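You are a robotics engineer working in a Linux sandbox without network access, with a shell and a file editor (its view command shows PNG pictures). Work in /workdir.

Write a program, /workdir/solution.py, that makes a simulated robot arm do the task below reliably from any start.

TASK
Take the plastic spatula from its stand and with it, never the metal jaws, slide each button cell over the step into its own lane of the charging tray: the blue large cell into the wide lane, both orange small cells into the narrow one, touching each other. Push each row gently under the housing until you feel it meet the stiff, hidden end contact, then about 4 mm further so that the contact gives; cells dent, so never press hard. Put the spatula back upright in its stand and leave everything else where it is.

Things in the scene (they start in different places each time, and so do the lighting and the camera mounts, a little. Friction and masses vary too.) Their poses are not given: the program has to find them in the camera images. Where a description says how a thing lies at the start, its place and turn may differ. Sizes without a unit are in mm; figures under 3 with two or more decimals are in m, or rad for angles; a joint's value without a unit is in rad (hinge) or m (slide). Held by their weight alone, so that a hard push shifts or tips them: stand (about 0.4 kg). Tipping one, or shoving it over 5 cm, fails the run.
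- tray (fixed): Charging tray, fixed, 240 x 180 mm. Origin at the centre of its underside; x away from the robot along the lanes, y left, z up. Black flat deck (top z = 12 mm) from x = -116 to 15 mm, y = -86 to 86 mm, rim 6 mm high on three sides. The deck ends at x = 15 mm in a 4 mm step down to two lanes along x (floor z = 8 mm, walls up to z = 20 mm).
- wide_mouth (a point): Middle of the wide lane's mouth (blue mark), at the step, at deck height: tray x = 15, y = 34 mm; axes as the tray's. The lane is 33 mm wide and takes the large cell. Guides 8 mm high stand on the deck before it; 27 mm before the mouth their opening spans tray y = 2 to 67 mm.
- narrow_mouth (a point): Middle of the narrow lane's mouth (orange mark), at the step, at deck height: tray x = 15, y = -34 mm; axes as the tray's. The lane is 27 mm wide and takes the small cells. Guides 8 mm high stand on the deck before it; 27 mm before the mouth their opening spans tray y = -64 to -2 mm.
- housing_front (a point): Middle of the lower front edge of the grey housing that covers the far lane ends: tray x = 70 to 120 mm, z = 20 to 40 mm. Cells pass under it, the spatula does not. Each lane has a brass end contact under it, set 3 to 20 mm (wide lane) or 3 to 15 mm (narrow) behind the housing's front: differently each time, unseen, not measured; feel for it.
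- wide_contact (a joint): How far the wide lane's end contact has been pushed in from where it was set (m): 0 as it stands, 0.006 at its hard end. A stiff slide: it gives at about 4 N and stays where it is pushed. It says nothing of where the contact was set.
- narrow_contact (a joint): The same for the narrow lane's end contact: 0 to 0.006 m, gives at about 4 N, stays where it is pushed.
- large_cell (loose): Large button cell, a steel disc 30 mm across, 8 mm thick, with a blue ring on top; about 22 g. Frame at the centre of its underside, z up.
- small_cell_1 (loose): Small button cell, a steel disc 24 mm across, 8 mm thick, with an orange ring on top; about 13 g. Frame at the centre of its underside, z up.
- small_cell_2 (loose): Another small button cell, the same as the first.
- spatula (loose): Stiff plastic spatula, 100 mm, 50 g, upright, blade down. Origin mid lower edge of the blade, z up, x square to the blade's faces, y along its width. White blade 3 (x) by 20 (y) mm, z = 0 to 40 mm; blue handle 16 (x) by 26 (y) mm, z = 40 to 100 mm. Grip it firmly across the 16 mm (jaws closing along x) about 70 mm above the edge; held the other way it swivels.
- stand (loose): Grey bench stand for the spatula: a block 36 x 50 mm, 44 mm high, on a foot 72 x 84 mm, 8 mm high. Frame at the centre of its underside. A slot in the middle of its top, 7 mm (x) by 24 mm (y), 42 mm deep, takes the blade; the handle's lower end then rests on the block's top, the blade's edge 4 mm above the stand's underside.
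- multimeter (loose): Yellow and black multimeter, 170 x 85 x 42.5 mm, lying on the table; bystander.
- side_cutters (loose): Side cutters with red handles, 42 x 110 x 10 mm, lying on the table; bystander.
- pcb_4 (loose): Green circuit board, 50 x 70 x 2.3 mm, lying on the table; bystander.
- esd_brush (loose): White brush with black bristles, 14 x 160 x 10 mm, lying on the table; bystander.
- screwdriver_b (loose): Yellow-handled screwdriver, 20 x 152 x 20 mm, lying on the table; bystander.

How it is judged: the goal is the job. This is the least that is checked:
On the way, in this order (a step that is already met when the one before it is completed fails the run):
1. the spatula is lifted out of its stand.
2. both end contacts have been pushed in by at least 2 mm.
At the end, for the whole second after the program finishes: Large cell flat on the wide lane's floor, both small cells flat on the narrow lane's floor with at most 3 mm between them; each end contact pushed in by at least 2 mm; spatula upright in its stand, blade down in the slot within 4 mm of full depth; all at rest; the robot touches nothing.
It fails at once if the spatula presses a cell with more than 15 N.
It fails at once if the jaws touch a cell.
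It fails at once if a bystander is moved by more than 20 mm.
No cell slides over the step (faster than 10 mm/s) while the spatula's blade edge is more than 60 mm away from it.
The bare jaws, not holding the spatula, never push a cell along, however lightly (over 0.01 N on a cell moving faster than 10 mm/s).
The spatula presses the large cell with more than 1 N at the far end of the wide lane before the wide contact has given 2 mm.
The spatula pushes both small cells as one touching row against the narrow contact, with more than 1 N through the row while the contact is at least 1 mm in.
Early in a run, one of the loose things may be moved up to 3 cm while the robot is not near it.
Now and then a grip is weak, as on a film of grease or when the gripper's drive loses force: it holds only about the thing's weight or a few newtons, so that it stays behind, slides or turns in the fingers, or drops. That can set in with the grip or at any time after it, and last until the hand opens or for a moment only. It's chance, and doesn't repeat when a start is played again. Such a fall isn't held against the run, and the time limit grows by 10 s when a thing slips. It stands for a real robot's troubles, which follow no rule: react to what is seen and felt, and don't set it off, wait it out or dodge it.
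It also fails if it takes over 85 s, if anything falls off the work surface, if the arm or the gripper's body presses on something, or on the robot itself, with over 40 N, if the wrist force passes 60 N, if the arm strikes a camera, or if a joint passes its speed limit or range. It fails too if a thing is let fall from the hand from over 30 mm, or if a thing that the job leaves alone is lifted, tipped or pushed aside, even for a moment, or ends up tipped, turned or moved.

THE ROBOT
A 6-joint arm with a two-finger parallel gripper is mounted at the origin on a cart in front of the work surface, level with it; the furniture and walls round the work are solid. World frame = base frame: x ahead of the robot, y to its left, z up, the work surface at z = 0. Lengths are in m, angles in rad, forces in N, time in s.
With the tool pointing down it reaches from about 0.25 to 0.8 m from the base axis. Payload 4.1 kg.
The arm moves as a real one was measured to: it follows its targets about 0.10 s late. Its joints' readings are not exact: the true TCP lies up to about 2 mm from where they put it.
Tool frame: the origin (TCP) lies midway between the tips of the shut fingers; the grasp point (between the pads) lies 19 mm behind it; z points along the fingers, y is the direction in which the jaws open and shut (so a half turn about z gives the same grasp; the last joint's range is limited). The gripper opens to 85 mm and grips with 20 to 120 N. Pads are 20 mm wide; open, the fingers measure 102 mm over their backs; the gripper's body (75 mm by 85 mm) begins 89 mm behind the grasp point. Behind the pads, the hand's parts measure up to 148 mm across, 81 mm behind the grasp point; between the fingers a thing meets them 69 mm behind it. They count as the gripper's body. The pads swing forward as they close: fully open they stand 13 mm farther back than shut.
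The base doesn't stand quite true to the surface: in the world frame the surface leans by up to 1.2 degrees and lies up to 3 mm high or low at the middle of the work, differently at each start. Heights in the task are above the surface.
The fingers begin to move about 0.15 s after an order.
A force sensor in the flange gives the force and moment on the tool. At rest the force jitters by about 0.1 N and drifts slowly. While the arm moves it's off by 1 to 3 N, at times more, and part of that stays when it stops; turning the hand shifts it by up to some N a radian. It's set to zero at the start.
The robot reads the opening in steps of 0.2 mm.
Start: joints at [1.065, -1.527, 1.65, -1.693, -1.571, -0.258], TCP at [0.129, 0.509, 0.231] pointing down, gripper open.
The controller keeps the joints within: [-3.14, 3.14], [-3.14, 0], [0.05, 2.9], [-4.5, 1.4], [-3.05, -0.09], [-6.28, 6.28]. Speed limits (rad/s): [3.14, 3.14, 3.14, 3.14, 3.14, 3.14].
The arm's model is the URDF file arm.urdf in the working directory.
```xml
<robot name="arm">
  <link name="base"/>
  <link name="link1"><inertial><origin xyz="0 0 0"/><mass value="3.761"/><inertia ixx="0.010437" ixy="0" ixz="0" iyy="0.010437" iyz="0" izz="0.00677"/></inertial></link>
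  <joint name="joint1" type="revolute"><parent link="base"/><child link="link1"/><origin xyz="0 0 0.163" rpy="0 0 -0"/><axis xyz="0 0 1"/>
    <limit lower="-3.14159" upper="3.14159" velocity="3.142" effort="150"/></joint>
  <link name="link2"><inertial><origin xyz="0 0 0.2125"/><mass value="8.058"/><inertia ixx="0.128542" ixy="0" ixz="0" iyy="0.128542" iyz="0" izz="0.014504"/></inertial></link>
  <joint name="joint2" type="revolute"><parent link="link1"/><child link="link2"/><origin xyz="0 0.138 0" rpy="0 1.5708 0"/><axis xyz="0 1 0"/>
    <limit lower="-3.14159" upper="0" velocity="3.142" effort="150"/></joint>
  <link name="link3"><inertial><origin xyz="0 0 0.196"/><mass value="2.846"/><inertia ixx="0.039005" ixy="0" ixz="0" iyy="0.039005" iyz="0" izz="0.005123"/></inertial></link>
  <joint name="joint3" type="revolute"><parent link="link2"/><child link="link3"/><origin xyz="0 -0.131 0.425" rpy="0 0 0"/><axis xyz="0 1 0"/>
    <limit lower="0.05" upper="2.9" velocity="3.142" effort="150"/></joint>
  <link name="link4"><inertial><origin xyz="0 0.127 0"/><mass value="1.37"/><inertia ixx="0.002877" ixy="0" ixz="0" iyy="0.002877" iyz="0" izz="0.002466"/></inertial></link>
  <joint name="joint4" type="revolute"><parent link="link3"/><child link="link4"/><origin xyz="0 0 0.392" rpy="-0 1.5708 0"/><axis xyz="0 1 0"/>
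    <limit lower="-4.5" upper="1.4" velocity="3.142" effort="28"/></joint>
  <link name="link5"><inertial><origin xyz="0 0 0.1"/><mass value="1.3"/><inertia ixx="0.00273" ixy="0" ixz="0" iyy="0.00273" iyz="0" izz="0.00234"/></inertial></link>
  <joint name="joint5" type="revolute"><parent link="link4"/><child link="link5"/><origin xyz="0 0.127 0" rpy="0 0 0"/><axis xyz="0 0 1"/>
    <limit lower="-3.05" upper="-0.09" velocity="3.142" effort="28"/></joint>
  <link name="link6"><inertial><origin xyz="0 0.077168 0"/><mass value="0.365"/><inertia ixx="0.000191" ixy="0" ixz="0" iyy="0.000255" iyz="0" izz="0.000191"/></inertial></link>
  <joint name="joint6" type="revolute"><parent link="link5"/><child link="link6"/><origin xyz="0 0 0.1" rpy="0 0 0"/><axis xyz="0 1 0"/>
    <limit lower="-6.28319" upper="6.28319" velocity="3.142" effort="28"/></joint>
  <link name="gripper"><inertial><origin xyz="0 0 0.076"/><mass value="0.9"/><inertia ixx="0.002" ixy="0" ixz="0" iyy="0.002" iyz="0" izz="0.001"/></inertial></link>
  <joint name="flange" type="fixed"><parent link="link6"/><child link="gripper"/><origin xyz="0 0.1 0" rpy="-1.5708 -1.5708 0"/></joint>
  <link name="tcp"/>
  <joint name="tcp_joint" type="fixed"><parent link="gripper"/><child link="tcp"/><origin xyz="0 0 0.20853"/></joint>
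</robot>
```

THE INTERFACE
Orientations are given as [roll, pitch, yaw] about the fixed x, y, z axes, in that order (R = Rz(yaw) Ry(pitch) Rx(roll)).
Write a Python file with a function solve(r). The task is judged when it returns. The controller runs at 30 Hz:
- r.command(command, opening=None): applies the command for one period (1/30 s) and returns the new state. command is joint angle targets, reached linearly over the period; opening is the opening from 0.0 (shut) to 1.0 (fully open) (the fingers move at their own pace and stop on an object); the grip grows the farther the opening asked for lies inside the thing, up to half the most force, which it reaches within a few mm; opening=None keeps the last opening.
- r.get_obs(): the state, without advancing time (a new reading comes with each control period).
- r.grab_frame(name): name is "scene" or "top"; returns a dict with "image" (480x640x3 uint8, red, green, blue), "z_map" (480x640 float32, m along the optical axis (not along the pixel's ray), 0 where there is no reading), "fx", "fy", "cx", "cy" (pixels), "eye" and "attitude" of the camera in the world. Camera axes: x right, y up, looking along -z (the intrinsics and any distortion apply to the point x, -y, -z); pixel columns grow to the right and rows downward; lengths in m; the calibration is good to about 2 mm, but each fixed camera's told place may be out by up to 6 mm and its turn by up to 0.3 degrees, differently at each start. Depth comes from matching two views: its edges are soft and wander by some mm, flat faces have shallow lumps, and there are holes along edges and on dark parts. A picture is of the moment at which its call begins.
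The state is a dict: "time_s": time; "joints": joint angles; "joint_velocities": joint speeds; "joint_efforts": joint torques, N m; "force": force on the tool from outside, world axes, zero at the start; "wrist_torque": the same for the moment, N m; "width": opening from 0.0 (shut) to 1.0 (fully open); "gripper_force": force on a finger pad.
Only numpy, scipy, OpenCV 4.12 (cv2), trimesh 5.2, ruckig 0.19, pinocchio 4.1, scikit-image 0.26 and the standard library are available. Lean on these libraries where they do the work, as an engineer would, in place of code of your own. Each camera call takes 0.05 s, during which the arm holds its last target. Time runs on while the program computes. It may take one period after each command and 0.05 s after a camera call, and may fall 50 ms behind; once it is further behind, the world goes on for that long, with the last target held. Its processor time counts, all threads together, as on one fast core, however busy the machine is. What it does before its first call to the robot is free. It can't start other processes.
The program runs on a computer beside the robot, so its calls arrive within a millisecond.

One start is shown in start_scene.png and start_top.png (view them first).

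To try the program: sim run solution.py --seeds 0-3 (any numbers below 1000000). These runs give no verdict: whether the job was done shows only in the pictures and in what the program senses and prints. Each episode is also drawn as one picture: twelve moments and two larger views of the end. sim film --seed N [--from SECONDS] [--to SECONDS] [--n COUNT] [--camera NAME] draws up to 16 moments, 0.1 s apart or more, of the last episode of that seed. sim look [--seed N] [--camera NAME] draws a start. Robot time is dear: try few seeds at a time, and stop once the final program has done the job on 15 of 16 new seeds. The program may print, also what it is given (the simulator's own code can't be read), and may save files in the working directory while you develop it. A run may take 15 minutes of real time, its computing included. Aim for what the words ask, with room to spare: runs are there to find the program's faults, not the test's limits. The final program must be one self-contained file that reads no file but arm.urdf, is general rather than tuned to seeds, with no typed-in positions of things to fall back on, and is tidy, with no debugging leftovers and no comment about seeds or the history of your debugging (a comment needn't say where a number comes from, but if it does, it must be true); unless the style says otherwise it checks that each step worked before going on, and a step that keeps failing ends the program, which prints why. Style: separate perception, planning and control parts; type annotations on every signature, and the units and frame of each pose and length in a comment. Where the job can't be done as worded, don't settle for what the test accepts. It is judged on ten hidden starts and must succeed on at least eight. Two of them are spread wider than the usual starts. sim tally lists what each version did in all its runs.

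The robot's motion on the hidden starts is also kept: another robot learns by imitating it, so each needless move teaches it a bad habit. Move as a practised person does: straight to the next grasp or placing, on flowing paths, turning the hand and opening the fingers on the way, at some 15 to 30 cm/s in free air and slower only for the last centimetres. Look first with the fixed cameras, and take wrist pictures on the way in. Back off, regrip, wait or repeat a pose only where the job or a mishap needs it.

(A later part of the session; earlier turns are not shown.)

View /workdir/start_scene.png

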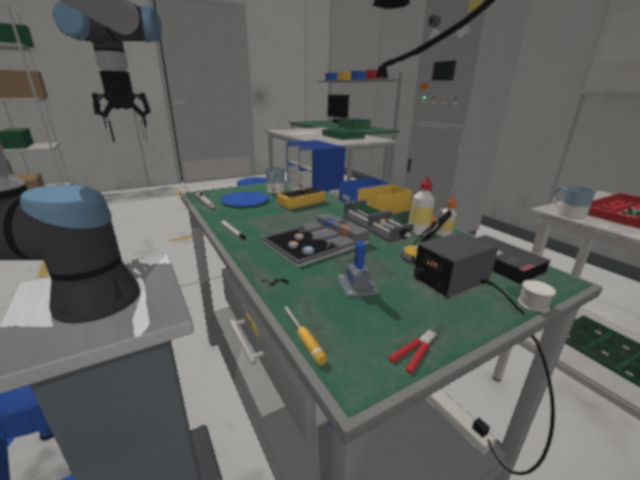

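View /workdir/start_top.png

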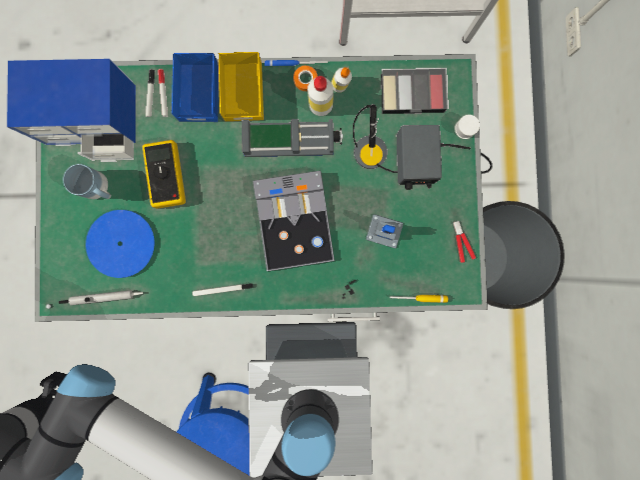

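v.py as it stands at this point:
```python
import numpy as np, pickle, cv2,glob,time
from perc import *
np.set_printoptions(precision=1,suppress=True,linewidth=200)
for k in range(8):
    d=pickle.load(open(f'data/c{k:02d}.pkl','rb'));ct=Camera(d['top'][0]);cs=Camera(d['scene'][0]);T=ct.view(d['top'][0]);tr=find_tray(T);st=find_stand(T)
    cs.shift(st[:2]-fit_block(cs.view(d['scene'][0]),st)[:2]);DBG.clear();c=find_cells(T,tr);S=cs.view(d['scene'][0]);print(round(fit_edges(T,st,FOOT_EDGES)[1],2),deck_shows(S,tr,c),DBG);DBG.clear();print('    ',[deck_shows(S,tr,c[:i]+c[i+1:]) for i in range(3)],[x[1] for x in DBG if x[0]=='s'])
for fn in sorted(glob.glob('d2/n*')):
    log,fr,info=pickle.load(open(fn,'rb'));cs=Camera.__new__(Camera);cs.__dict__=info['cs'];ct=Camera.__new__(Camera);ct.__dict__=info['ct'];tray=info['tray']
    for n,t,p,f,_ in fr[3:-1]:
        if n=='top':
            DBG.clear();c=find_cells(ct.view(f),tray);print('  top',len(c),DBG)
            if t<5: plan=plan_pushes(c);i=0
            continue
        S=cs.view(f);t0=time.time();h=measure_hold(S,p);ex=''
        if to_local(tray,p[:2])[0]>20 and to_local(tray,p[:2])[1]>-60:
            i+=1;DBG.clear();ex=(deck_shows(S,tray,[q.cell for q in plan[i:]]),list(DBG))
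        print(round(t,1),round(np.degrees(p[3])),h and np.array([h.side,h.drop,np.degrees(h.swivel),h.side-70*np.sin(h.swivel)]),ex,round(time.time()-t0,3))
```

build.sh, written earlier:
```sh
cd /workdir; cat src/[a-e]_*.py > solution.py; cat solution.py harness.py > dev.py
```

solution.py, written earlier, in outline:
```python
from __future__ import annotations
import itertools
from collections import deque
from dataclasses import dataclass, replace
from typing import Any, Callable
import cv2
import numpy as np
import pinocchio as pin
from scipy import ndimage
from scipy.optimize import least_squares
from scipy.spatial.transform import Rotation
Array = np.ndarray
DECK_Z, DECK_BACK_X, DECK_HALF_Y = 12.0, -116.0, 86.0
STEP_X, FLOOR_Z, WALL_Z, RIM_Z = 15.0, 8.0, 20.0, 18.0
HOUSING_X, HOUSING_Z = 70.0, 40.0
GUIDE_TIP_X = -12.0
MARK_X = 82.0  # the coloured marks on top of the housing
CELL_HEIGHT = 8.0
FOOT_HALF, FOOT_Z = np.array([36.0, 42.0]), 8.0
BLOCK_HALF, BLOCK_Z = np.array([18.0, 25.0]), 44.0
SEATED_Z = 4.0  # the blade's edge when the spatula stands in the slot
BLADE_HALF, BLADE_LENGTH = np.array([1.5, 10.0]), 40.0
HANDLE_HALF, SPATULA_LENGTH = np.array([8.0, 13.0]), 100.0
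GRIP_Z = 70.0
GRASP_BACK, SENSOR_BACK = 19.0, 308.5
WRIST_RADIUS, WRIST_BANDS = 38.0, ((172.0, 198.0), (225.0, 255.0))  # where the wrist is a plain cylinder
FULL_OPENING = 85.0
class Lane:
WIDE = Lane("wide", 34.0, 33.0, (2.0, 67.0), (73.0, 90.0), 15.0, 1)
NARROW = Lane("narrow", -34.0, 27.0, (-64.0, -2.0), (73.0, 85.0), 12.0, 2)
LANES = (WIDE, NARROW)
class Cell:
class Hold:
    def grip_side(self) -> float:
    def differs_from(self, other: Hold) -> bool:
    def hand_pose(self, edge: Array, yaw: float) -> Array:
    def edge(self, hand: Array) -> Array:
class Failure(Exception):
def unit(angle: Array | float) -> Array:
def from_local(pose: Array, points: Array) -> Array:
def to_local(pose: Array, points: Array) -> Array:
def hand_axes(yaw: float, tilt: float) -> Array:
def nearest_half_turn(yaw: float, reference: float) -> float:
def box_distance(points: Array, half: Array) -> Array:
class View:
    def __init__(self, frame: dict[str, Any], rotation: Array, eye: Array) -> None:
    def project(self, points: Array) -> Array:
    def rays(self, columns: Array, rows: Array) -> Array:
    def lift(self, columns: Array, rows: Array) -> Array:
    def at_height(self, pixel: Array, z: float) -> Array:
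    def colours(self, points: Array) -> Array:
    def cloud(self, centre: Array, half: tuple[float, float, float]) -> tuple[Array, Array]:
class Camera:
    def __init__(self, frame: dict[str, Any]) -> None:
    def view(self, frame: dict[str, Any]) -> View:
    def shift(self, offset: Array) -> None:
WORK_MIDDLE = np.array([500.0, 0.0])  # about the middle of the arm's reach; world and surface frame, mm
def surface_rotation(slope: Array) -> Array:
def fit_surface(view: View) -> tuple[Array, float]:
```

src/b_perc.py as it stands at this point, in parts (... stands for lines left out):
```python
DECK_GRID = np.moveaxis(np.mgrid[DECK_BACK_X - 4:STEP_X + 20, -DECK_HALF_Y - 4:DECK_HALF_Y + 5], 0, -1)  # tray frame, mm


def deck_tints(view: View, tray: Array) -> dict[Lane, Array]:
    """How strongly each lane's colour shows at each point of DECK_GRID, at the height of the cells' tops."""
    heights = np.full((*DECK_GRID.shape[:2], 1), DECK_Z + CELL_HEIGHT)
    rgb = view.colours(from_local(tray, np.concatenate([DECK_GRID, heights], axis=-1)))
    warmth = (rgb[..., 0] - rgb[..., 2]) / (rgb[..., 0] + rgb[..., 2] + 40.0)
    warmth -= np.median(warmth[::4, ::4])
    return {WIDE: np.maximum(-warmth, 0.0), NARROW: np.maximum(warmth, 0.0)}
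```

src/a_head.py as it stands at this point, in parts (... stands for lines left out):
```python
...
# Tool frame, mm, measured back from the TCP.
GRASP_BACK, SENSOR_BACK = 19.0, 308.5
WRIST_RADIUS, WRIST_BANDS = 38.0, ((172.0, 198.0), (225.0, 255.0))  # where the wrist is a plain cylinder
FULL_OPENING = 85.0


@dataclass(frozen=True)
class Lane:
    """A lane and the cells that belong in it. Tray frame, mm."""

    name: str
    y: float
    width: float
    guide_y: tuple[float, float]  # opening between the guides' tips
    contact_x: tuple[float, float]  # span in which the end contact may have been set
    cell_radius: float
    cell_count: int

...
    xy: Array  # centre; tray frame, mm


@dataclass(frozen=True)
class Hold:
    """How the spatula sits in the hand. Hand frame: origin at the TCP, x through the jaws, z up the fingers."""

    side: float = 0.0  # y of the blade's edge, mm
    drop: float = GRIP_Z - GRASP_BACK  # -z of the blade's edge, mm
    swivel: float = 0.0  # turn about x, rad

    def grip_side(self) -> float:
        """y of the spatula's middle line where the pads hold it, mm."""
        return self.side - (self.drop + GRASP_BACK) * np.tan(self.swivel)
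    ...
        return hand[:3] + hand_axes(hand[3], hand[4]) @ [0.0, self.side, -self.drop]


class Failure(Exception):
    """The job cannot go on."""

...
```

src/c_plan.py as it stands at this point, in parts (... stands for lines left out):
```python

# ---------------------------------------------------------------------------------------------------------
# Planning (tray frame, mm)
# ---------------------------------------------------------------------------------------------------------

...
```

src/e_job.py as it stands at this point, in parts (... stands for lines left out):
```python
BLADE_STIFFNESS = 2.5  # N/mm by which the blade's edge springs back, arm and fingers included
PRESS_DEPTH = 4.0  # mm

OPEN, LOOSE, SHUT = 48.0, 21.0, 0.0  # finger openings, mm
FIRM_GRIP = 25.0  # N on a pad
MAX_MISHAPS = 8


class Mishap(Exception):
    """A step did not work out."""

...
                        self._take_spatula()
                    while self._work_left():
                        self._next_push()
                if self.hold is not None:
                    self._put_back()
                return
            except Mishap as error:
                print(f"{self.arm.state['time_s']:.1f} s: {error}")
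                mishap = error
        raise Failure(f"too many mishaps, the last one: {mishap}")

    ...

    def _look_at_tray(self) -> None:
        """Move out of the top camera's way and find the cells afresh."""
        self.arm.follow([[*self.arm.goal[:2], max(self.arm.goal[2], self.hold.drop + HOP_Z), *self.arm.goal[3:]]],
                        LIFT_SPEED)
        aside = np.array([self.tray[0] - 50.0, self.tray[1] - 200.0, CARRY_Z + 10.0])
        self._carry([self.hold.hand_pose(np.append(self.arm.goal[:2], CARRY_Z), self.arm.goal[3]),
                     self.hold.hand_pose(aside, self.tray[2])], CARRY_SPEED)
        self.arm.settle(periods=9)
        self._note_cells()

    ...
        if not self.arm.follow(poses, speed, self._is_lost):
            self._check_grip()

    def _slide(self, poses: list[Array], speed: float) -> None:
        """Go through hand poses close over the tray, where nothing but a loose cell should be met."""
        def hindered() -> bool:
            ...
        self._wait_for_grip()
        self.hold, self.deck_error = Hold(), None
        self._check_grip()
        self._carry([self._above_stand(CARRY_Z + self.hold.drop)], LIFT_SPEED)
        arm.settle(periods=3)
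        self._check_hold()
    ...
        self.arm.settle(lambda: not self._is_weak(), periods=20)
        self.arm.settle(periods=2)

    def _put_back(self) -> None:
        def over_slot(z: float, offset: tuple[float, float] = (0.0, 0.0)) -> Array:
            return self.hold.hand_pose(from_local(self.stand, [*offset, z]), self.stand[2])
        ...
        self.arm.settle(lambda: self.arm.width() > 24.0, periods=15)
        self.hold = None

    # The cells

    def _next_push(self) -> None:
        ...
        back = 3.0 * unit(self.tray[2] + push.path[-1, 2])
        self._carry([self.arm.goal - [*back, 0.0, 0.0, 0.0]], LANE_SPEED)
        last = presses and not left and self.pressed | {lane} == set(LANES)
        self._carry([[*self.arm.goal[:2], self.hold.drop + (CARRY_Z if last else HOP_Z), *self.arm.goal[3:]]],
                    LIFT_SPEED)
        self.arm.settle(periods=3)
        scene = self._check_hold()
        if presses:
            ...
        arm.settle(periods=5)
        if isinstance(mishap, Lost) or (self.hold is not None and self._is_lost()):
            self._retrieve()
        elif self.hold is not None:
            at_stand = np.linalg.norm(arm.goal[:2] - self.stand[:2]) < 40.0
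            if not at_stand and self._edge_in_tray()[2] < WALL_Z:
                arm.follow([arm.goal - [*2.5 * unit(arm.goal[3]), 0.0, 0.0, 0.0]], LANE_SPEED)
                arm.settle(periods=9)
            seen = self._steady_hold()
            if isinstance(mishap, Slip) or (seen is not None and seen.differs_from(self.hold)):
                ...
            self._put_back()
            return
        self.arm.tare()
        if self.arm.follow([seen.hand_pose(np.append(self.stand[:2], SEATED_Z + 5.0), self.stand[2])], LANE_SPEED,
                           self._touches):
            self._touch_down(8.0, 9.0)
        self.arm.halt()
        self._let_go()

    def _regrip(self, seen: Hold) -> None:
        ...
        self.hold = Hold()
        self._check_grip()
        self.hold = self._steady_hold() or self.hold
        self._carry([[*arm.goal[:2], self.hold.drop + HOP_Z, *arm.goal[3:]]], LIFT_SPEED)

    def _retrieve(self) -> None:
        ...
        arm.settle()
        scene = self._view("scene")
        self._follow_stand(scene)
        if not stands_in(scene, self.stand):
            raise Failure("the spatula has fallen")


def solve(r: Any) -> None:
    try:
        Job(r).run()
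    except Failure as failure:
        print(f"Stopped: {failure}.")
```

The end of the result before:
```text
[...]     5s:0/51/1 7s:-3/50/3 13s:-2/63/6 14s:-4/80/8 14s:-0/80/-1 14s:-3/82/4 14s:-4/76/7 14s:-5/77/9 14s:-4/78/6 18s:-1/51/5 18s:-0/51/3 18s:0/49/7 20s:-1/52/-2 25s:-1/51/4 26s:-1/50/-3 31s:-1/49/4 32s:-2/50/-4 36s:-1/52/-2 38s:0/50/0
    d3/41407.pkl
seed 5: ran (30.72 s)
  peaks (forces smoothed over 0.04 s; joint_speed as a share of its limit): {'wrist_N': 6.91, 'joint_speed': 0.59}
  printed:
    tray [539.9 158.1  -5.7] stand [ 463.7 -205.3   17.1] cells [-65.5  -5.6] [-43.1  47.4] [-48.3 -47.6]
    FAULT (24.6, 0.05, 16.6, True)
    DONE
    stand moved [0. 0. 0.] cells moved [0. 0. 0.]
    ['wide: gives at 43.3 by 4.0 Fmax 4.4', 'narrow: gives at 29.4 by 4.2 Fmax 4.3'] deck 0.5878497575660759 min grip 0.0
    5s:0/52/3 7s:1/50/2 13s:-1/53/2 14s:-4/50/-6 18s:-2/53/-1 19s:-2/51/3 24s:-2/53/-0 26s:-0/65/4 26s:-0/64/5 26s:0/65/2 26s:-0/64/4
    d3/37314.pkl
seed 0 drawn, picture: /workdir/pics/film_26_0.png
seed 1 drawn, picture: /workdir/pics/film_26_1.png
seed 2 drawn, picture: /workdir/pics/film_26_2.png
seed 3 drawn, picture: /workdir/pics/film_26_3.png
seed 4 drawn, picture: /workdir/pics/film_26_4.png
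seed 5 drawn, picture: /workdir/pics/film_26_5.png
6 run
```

```bash
cd /workdir; sim film --seed 0 --from 4 --to 10.5 --n 16 --camera scene; cat > end.py <<'E'
import sys,pickle,numpy as np,cv2
from solution import *
ims=[]
for k in sys.argv[1:]:
    log,fr,info=pickle.load(open(f'd3/{k}.pkl','rb'));cs=Camera.__new__(Camera);cs.__dict__=info['cs'];ct=Camera.__new__(Camera);ct.__dict__=info['ct']
    T=ct.view(fr[-2][3]);S=cs.view(fr[-1][3])
    g=np.moveaxis(np.mgrid[100:-120:-.6,90:-90:-.6],0,-1); a=T.colours(from_local(info['tray'],np.dstack([g,np.full(g.shape[:2],16)]))).astype(np.uint8)
    u,v=S.project(np.append(info['stand'][:2],50)).astype(int); b=cv2.resize(S.image[v-45:v+35,u-50:u+50],(300,240),interpolation=cv2.INTER_CUBIC)
    im=np.vstack([a[:230],b[:,:a.shape[1]]])[...,::-1].copy();cv2.putText(im,k,(5,15),0,.5,(0,0,255));ims.append(im)
while len(ims)%6: ims.append(ims[0]*0)
cv2.imwrite('o1.png',np.vstack([np.hstack(ims[i:i+6]) for i in range(0,len(ims),6)]))
E
python end.py 39671 41842 37743 37026 41407 37314 40011 38469 38104; ls pics
```

View /workdir/o1.png

View /workdir/pics/film_26_2.png

```text
picture: /workdir/pics/part_0_0.png
film_11_0.png
film_11_1.png
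film_11_2.png
film_14_0.png
film_14_1.png
film_14_2.png
film_20_3.png
film_20_4.png
film_20_5.png
film_20_6.png
film_20_7.png
film_20_8.png
film_26_0.png
film_26_1.png
film_26_2.png
film_26_3.png
film_26_4.png
film_26_5.png
part_0_0.png
```

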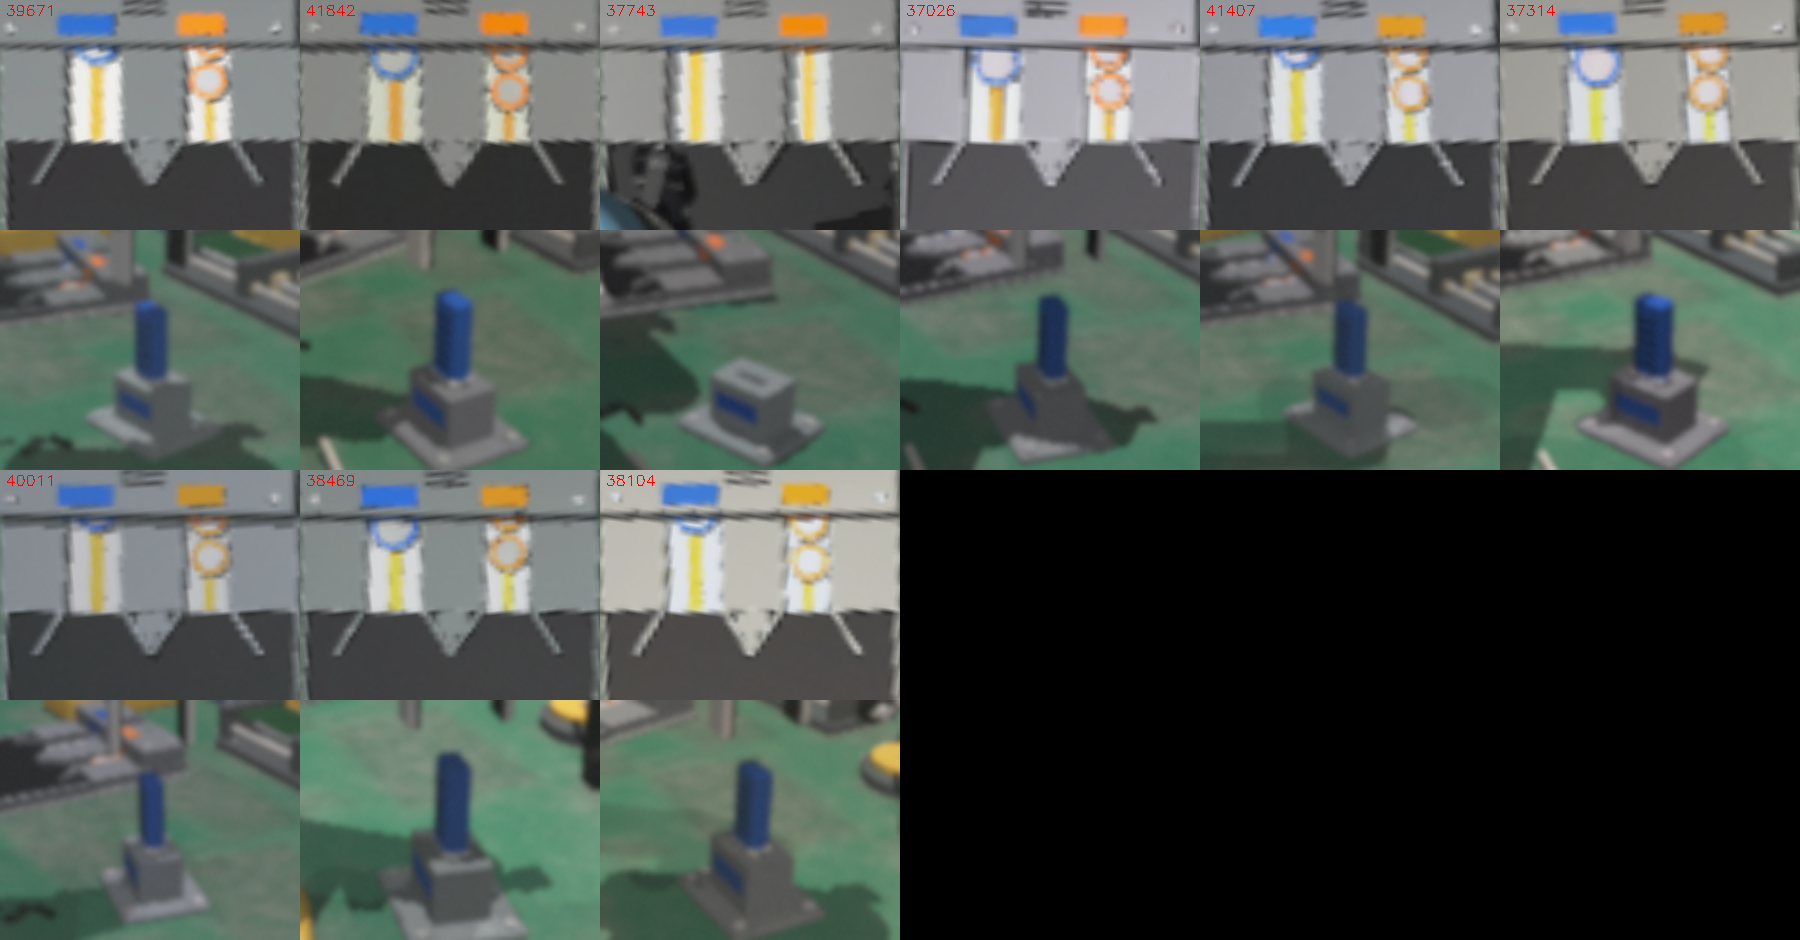

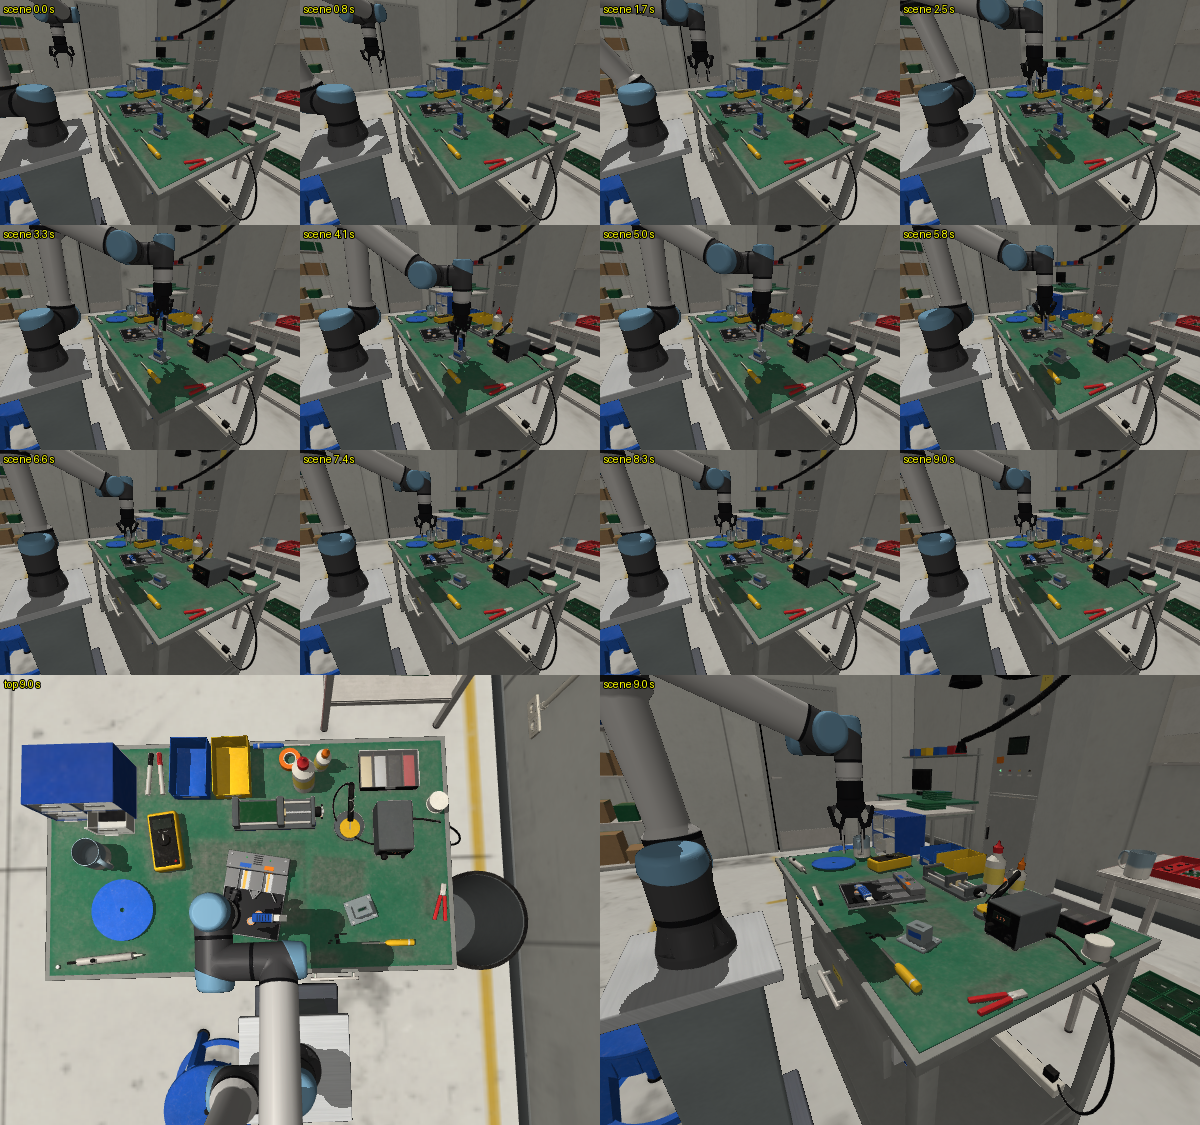

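```bash
cd /workdir; python - <<'E'
p='src/b_perc.py';s=open(p).read()
s=s.replace('''def deck_tints(view: View, tray: Array) -> dict[Lane, Array]:
    """How strongly each lane's colour shows at each point of DECK_GRID, at the height of the cells' tops."""
    heights = np.full((*DECK_GRID.shape[:2], 1), DECK_Z + CELL_HEIGHT)
    rgb = view.colours(from_local(tray, np.concatenate([DECK_GRID, heights], axis=-1)))
''','''def cell_top_points(tray: Array) -> Array:
    """DECK_GRID at the height of the cells' tops, in the surface frame (mm)."""
    return from_local(tray, np.dstack([DECK_GRID, np.full(DECK_GRID.shape[:2], DECK_Z + CELL_HEIGHT)]))


def deck_tints(view: View, tray: Array) -> dict[Lane, Array]:
    """How strongly each lane's colour shows at each point of DECK_GRID."""
    rgb = view.colours(cell_top_points(tray))
''')
s+='''
def blade_offset(scene: View, edge: Array) -> Array:
    """How far (x, y; surface frame, mm) the upright blade is seen from where its edge is believed to be."""
    points, _ = scene.cloud(edge + [0.0, 0.0, 16.0], (20.0, 20.0, 9.0))
    if len(points) < 12:
        return np.zeros(2)
    toward = (scene.eye - edge)[:2]
    return np.median(points[:, :2], axis=0) - edge[:2] - 2.5 * toward / np.linalg.norm(toward)


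def find_fallen(top: View, near: Array) -> Fallen | None:
    """The spatula lying somewhere round a point (surface frame, mm): a blue bar with a white one at its end."""
    grid = np.moveaxis(np.mgrid[-200:200, -330:330], 0, -1) + near[:2]
    mask = is_blue(top.colours(np.dstack([grid, np.full(grid.shape[:2], 22.0)]))).astype(np.uint8)
    mask = cv2.morphologyEx(cv2.morphologyEx(mask, cv2.MORPH_CLOSE, np.ones((3, 3))), cv2.MORPH_OPEN,
                            cv2.getStructuringElement(cv2.MORPH_ELLIPSE, (9, 9)))
    count, labels, stats, _ = cv2.connectedComponentsWithStats(mask)
    for label in range(1, count):
        if not 700 < stats[label, cv2.CC_STAT_AREA] < 2300:
            continue
        patch = grid[labels == label]
        variances, axes = np.linalg.eigh(np.cov(patch.T))
        width, length = np.sqrt(12.0 * variances)
        if not (13.0 < width < 34.0 and 46.0 < length < 72.0):
            continue
        pixels = top.project(np.column_stack([patch, np.full(len(patch), 22.0)]))
        along, across = (patch - patch.mean(axis=0)) @ axes[:, 1], (patch - patch.mean(axis=0)) @ axes[:, 0]
        heights = top.lift(*np.rint(pixels).astype(int).T)[:, 2]
        core = (np.abs(along) < length / 2.0 - 6.0) & (np.abs(across) < width / 2.0 - 4.0) & (heights < 80.0)
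        if core.sum() < 100:
            continue
        slope, height = np.polyfit(along[core], heights[core], 1)
        half_height = HANDLE_HALF[0] if width > 22.0 else HANDLE_HALF[1]
        centre = top.at_height(pixels.mean(axis=0), height - half_height)
        up = np.append(axes[:, 1], slope if abs(slope) > 0.08 else 0.0)
        up /= np.linalg.norm(up)
        ends = top.colours(centre + np.outer([1.0, -1.0], up)[:, None] * np.arange(35.0, 66.0, 2.0)[:, None])
        whiteness = np.percentile(ends.min(axis=-1), 30, axis=1)
        return Fallen(centre, up if whiteness[1] > whiteness[0] else -up, half_height)
    return None


def find_obstacles(top: View, tray: Array, fallen: Fallen, hand: Array) -> Array:
    """Points (surface frame, mm) on what stands round the fallen spatula, leaving out the arm at a hand pose."""
    points, _ = top.cloud(np.array([*fallen.centre[:2], 0.0]), (450.0, 600.0, 260.0))
    points = points[(points[:, 2] > fallen.centre[2] + 8.0)
                    & ((np.linalg.norm(points[:, :2] - hand[:2], axis=1) > 110.0) | (points[:, 2] < 60.0))][::2]
    deck = cell_top_points(tray)[::2, ::2]
    brightness = top.colours(deck).max(axis=-1)
    points = np.vstack([points, deck[brightness > 1.5 * np.median(brightness) + 10.0]])
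    local = to_local(np.append(fallen.centre[:2], np.arctan2(fallen.up[1], fallen.up[0])), points[:, :2])
    return points[box_distance(local + [BLADE_LENGTH / 2.0, 0.0], np.array([SPATULA_LENGTH / 2.0, 13.0])) > 4.0]

'''
open(p,'w').write(s)
p='src/a_head.py';s=open(p).read()
s=s.replace('''class Failure(''','''@dataclass(frozen=True)
class Fallen:
    """The spatula lying down. Surface frame, mm."""

    centre: Array  # of the handle
    up: Array  # the spatula's z axis
    half_height: float  # of the handle as it lies


class Failure(''')
s=s.replace('''FULL_OPENING = 85.0
''','''FULL_OPENING, PAD_HALF_WIDTH = 85.0, 10.0
OPEN, NARROW_OPEN, LOOSE, SHUT = 48.0, 36.0, 21.0, 0.0  # finger openings, mm
''')
open(p,'w').write(s)
p='src/c_plan.py';s=open(p).read()
s=s.replace("# Planning (tray frame, mm)","# Planning (tray frame and mm, unless it says otherwise)")
s+='''
def hand_clearance(hand: Array, obstacles: Array) -> tuple[float, float]:
    """Room (mm) round the narrowly open fingers and round the rest of the hand and wrist, at a hand pose.

    obstacles: points in the surface frame, mm. The second figure also falls where the wrist nears the arm's limits.
    """
    axes = hand_axes(hand[3], hand[4])
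    local = (obstacles - hand[:3]) @ axes
    fingers, links, body = (box_distance(local - [0.0, 0.0, z], np.array(half)).min(initial=100.0) for z, half in (
        (30.0, (NARROW_OPEN / 2.0 + 8.5, PAD_HALF_WIDTH, 30.0)), (85.0, (70.0, 20.0, 30.0)), (240.0, (43.0, 43.0, 135.0))))
    reach = np.linalg.norm((hand[:3] + SENSOR_BACK * axes[:, 2])[:2])
    return float(fingers), float(min(links, body, reach - 270.0, 780.0 - reach))


def plan_pickup(fallen: Fallen, obstacles: Array, yaw: float) -> Array:
    """A hand pose near a yaw for gripping the fallen spatula, leaning so that the hand can also stand it upright."""
    bearing = np.arctan2(fallen.up[1], fallen.up[0])
    yaw = nearest_half_turn(bearing - np.pi / 2, yaw)
    best: tuple[float, Array | None] = (-np.inf, None)
    for lean, shift in itertools.product(np.radians([25.0, 35.0, 45.0, 55.0]), np.arange(-15.0, 21.0, 5.0)):
        tcp = fallen.centre + shift * fallen.up + [0.0, 0.0, PAD_HALF_WIDTH * np.sin(lean) - HANDLE_HALF[0] + 2.0]
        hand = np.array([*tcp, yaw, -lean * np.sign(np.sin(bearing - yaw))])
        fingers, rest = hand_clearance(hand - [0.0, 0.0, 3.0, 0.0, 0.0], obstacles)
        if fingers > 0.5 and rest > 5.0:
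            score = min(fingers, 6.0) + min(rest, 25.0) / 5.0 - 8.0 * abs(lean - np.pi / 4) - 0.03 * abs(shift)
            best = max(best, (score, hand), key=lambda option: option[0])
    if best[1] is None:
        raise Failure("the spatula lies where the jaws cannot get at it without touching something else")
    return best[1]


def pickup_hold(fallen: Fallen, hand: Array) -> Hold:
    """How the fallen spatula sits in the hand once gripped at a hand pose."""
    axes = hand_axes(hand[3], hand[4])
    edge, up = (fallen.centre - GRIP_Z * fallen.up - hand[:3]) @ axes, fallen.up @ axes
    return Hold(edge[1], -edge[2], np.arctan2(-up[1], up[2]))

'''
open(p,'w').write(s)

p='src/e_job.py';s=open(p).read()
s=s.replace("OPEN, LOOSE, SHUT = 48.0, 21.0, 0.0  # finger openings, mm\n","")
a=s.index("    def _put_back");b=s.index("    # The cells")
s=s[:a]+'''    def _over_slot(self, z: float, yaw: float, offset: Array | float = 0.0) -> Array:
        """The hand pose at a yaw that holds the blade's edge at a height over the slot, give or take an offset (mm)."""
        return self.hold.hand_pose(np.append(self.stand[:2] + offset, z), yaw)

    def _put_back(self) -> None:
        arm, yaw = self.arm, self.stand[2]
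        self._carry([self._over_slot(CARRY_Z + 6.0, yaw)], CARRY_SPEED)
        self._carry([self._over_slot(BLOCK_Z + 10.0, yaw)], LIFT_SPEED / 2.0)
        arm.settle(periods=3)
        hand, scene = arm.pose(), self._view("scene")
        self._follow_stand(scene)
        seen = measure_hold(scene, hand)
        if seen is not None and (seen.differs_from(self.hold) or abs(seen.drop - self.hold.drop) > 3.5):
            arm.settle(periods=9)
            self.hold = self._steady_hold() or self.hold
            self._rise(BLOCK_Z + 8.0)
            self._insert(yaw, self._sight_blade(yaw))
        else:
            offset = blade_offset(scene, self.hold.edge(hand))
            self._insert(yaw, -offset if np.linalg.norm(offset) > 3.0 else np.zeros(2))

    def _sight_blade(self, yaw: float) -> Array:
        """Stop over the slot, and return the offset (surface frame, mm) that brings the blade in line with it."""
        self._carry([self._over_slot(BLOCK_Z + 12.0, yaw)], LIFT_SPEED)
        self.arm.settle()
        edge = self.hold.edge(self.arm.pose())
        return -np.mean([blade_offset(self._view("scene"), edge) for _ in range(2)], axis=0)

    def _insert(self, yaw: float, aim: Array) -> None:
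        """From over the slot, seat the spatula, trying round the aim (mm) if the blade catches; then leave it."""
        arm = self.arm
        for trial in SLOT_TRIALS:
            offset = aim + from_local(np.array([0.0, 0.0, self.stand[2]]), trial)
            self._carry([self._over_slot(BLOCK_Z + 4.0, yaw, offset)], LANE_SPEED)
            arm.tare()
            if arm.follow([self._over_slot(BLOCK_Z - 7.0, yaw, offset)], 18.0, self._touches):
                self._seat(yaw, offset)
            else:
                arm.halt()
            if self.hold.edge(arm.goal)[2] < SEATED_Z + 12.0:
                break
            self._rise(max(BLOCK_Z, self.hold.edge(arm.goal)[2]) + 4.0, LANE_SPEED)
        else:
            raise Failure("the blade does not find the slot")
        self._let_go()
        arm.follow([arm.goal + [*hand_axes(*arm.goal[3:])[:, 2] * 75.0, 0.0, 0.0]], HOP_SPEED)
        arm.settle()
        if not stands_in(self._view("scene"), self.stand):
            raise Lost("the spatula does not stand in its slot")

    def _seat(self, yaw: float, offset: Array | float = 0.0) -> None:
        """Lower the blade down the slot until the handle is felt to rest on the block."""
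        if self.arm.follow([self._over_slot(SEATED_Z + 5.0, yaw, offset)], 50.0, self._touches):
            self._touch_down(11.0, 9.0)
        else:
            self.arm.halt()

    def _let_go(self) -> None:
        """Open the fingers, and use the wait for a look at the deck."""
        free = self.arm.width() + 8.0
        self.arm.set_opening(OPEN)
        self.arm.settle(periods=2)
        self._note_cells()
        self.arm.settle(lambda: self.arm.width() > free, periods=15)
        self.hold = None

'''+s[b:]
s=s.replace('''    def _slide(self''','''    def _rise(self, z: float, speed: float = LIFT_SPEED) -> None:
        """Go straight up until the blade's edge is at a height (mm), unless it is already higher."""
        lift = max(z - self.hold.edge(self.arm.goal)[2], 0.0)
        self._carry([self.arm.goal + [0.0, 0.0, lift, 0.0, 0.0]], speed)

    def _slide(self''')
s=s.replace('''        self.arm.follow([[*self.arm.goal[:2], max(self.arm.goal[2], self.hold.drop + HOP_Z), *self.arm.goal[3:]]],
                        LIFT_SPEED)
        aside = np.array([self.tray[0] - 50.0, self.tray[1] - 200.0, CARRY_Z + 10.0])
        self._carry([self.hold.hand_pose(np.append(self.arm.goal[:2], CARRY_Z), self.arm.goal[3]),
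                     self.hold.hand_pose(aside, self.tray[2])], CARRY_SPEED)
''','''        self._rise(CARRY_Z)
        aside = np.array([self.tray[0] - 50.0, self.tray[1] - 200.0, CARRY_Z + 10.0])
        self._carry([self.hold.hand_pose(aside, self.tray[2])], CARRY_SPEED)
''')
s=s.replace('''        self._carry([[*self.arm.goal[:2], self.hold.drop + (CARRY_Z if last else HOP_Z), *self.arm.goal[3:]]],
                    LIFT_SPEED)
''','''        self._rise(CARRY_Z if last else HOP_Z)
''').replace("self._carry([[*arm.goal[:2], self.hold.drop + HOP_Z, *arm.goal[3:]]], LIFT_SPEED)","self._rise(HOP_Z)").replace("self._carry([self._above_stand(CARRY_Z + self.hold.drop)], LIFT_SPEED)","self._rise(CARRY_Z)")
s=s.replace("MAX_MISHAPS = 8\n","""MAX_MISHAPS = 8
SLOT_TRIALS = np.array([(0, 0), (0, 3), (0, -3), (3, 0), (-3, 0), (3, 3), (-3, -3), (3, -3), (-3, 3),
                        (0, 6), (0, -6), (6, 0), (-6, 0)])  # stand frame, mm
""")
s=s.replace('''                if self.hold is not None:
                    self._put_back()
                return
''','''                if self.hold is not None:
                    self._put_back()
                if self.cells:
                    raise Mishap("a cell is still on the deck")
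                return
''')
s=s.replace('''        if self.arm.follow([seen.hand_pose(np.append(self.stand[:2], SEATED_Z + 5.0), self.stand[2])], LANE_SPEED,
                           self._touches):
            self._touch_down(8.0, 9.0)
        self.arm.halt()
''','''        self._seat(self.stand[2])
''')
s=s.replace('''        if not stands_in(scene, self.stand):
            raise Failure("the spatula has fallen")
''','''        if not stands_in(scene, self.stand):
            self._stand_up(*self._look_for_fallen())

    def _look_for_fallen(self) -> tuple[Fallen, Array]:
        """The fallen spatula and the obstacles round it (surface frame, mm), seen with the arm off to one side."""
        middle = (self.tray[:2] + self.stand[:2]) / 2.0
        sides = [self.stand[:2] + [-40.0, -130.0], self.tray[:2] + [-150.0, 260.0]]
        for side in sides[::1 if self.arm.goal[1] > middle[1] - 60.0 else -1]:
            self.arm.follow([[*side, ABOVE_HANDLE_Z + 40.0, self.tray[2], 0.0]], FREE_SPEED)
            self.arm.settle()
            top = self._view("top")
            fallen = find_fallen(top, middle)
            if fallen is not None:
                return fallen, find_obstacles(top, self.tray, fallen, self.arm.goal)
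        raise Failure("the fallen spatula was not found")

    def _stand_up(self, fallen: Fallen, obstacles: Array) -> None:
        """Grip the fallen spatula with a leaning hand, turn it upright and put it into its slot."""
        arm, high = self.arm, ABOVE_HANDLE_Z + 25.0
        grip = plan_pickup(fallen, obstacles, arm.goal[3])
        arm.set_opening(NARROW_OPEN)
        arm.follow([[*grip[:2], grip[2] + 70.0, *grip[3:]]], FREE_SPEED)
        arm.follow([grip + [0.0, 0.0, 8.0, 0.0, 0.0]], 80.0)
        arm.settle(periods=6)
        arm.tare()
        self.hold = pickup_hold(fallen, grip)
        if self._touch_down(13.0, 9.0):
            arm.follow([arm.goal + [0.0, 0.0, 2.5, 0.0, 0.0]], FEEL_SPEED)
        arm.settle(periods=5)
        arm.set_opening(SHUT)
        self._wait_for_grip()
        self.hold = pickup_hold(fallen, arm.goal)
        try:
            self._check_grip()
            crosswise = np.pi / 2 if arm.width() > HANDLE_HALF.sum() else 0.0
            yaws = [grip[3] + (self.stand[2] + crosswise + turn - grip[3] + np.pi) % (2.0 * np.pi) - np.pi
                    for turn in (0.0, np.pi)]
            yaw = max(yaws, key=lambda option: hand_clearance(self._over_slot(SEATED_Z, option), obstacles)[1])
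            if hand_clearance(self._over_slot(SEATED_Z, yaw), obstacles)[1] < 2.0:
                raise Failure("there is no room to lean the hand at the stand")
            self._carry([arm.goal + [0.0, 0.0, 50.0, 0.0, 0.0]], LIFT_SPEED)
            self._carry([np.array([*(0.7 * grip[:2] + 0.3 * self.stand[:2]), high, 0.7 * grip[3] + 0.3 * yaw, 0.0]),
                         np.array([*self.stand[:2], high, yaw, 0.0]), self._over_slot(CARRY_Z + 15.0, yaw)], CARRY_SPEED)
        except Slip as slip:
            raise Lost(str(slip)) from slip
        self._insert(yaw, self._sight_blade(yaw))
''')
open(p,'w').write(s)
E
sh build.sh; cat > v.py <<'E'
import sys,pickle,numpy as np,cv2,glob,time
from solution import *
np.set_printoptions(precision=2,suppress=True,linewidth=200)
for fn in sorted(glob.glob('d3/*')):
    log,fr,info=pickle.load(open(fn,'rb'));cs=Camera.__new__(Camera);cs.__dict__=info['cs'];ct=Camera.__new__(Camera);ct.__dict__=info['ct']
    print(fn,[(round(t),to_local(np.array([0,0,p[3]]),blade_offset(cs.view(f),Hold().edge(p))).round(1).tolist()) for n,t,p,f in fr[3:] if n=='scene' and np.linalg.norm(p[:2]-info['stand'][:2])<20 and 95<p[2]<122])
    T=ct.view(fr[-2][3]);t=time.time();f=find_fallen(T,(info['tray']+info['stand'])/2)
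    if f:
        o=find_obstacles(T,info['tray'],f,fr[-2][2]);print(f,len(o),time.time()-t); 
        g=np.moveaxis(np.mgrid[100:-120:-.3,120:-120:-.3],0,-1); a=T.colours(from_local(info['tray'],np.dstack([g,np.full(g.shape[:2],22)]))).astype(np.uint8)[...,::-1].copy()
        px=lambda p:(int((120-to_local(info['tray'],p)[1])/.3),int((100-to_local(info['tray'],p)[0])/.3))
        for p in o: cv2.circle(a,px(p),1,(0,0,255))
        cv2.line(a,px(f.centre+30*f.up),px(f.centre-70*f.up),(0,255,0));cv2.imwrite('o1.png',a)
        try: print(plan_pickup(f,o,0),time.time()-t)
        except Failure as e: print(e)
E
OMP_NUM_THREADS=1 python v.py
```

View /workdir/o1.png

```text
d3/37026.pkl [(35, [-1.5, 4.2]), (35, [0.6, 1.5]), (35, [-0.2, 6.0]), (35, [-1.9, 2.0])]
d3/37314.pkl [(26, [-1.1, 1.9]), (26, [-0.3, 0.2]), (26, [-0.8, -0.7]), (26, [-1.5, -0.3])]
d3/37743.pkl []
Fallen(centre=array([436.62,  81.04,  23.9 ]), up=array([0.06, 0.98, 0.18]), half_height=np.float64(8.0)) 13444 0.05812716484069824
[435.65  66.32  19.4   -0.07  -0.44] 0.6514928340911865
d3/38104.pkl [(28, [-1.1, 1.6])]
d3/38469.pkl [(27, [1.6, 2.2])]
d3/39671.pkl [(5, [-5.6, -5.9]), (5, [-7.1, -6.4]), (5, [-6.7, -7.0]), (6, [-6.8, -7.1]), (6, [-6.9, -6.1]), (6, [-6.4, -7.0]), (32, [-0.4, 0.1])]
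d3/40011.pkl [(28, [0.0, 0.0])]
d3/41407.pkl [(38, [0.7, 0.0])]
d3/41842.pkl [(31, [0.0, 1.7]), (32, [-0.1, 3.5]), (32, [-0.1, 3.7]), (32, [0.4, 4.7])]
```

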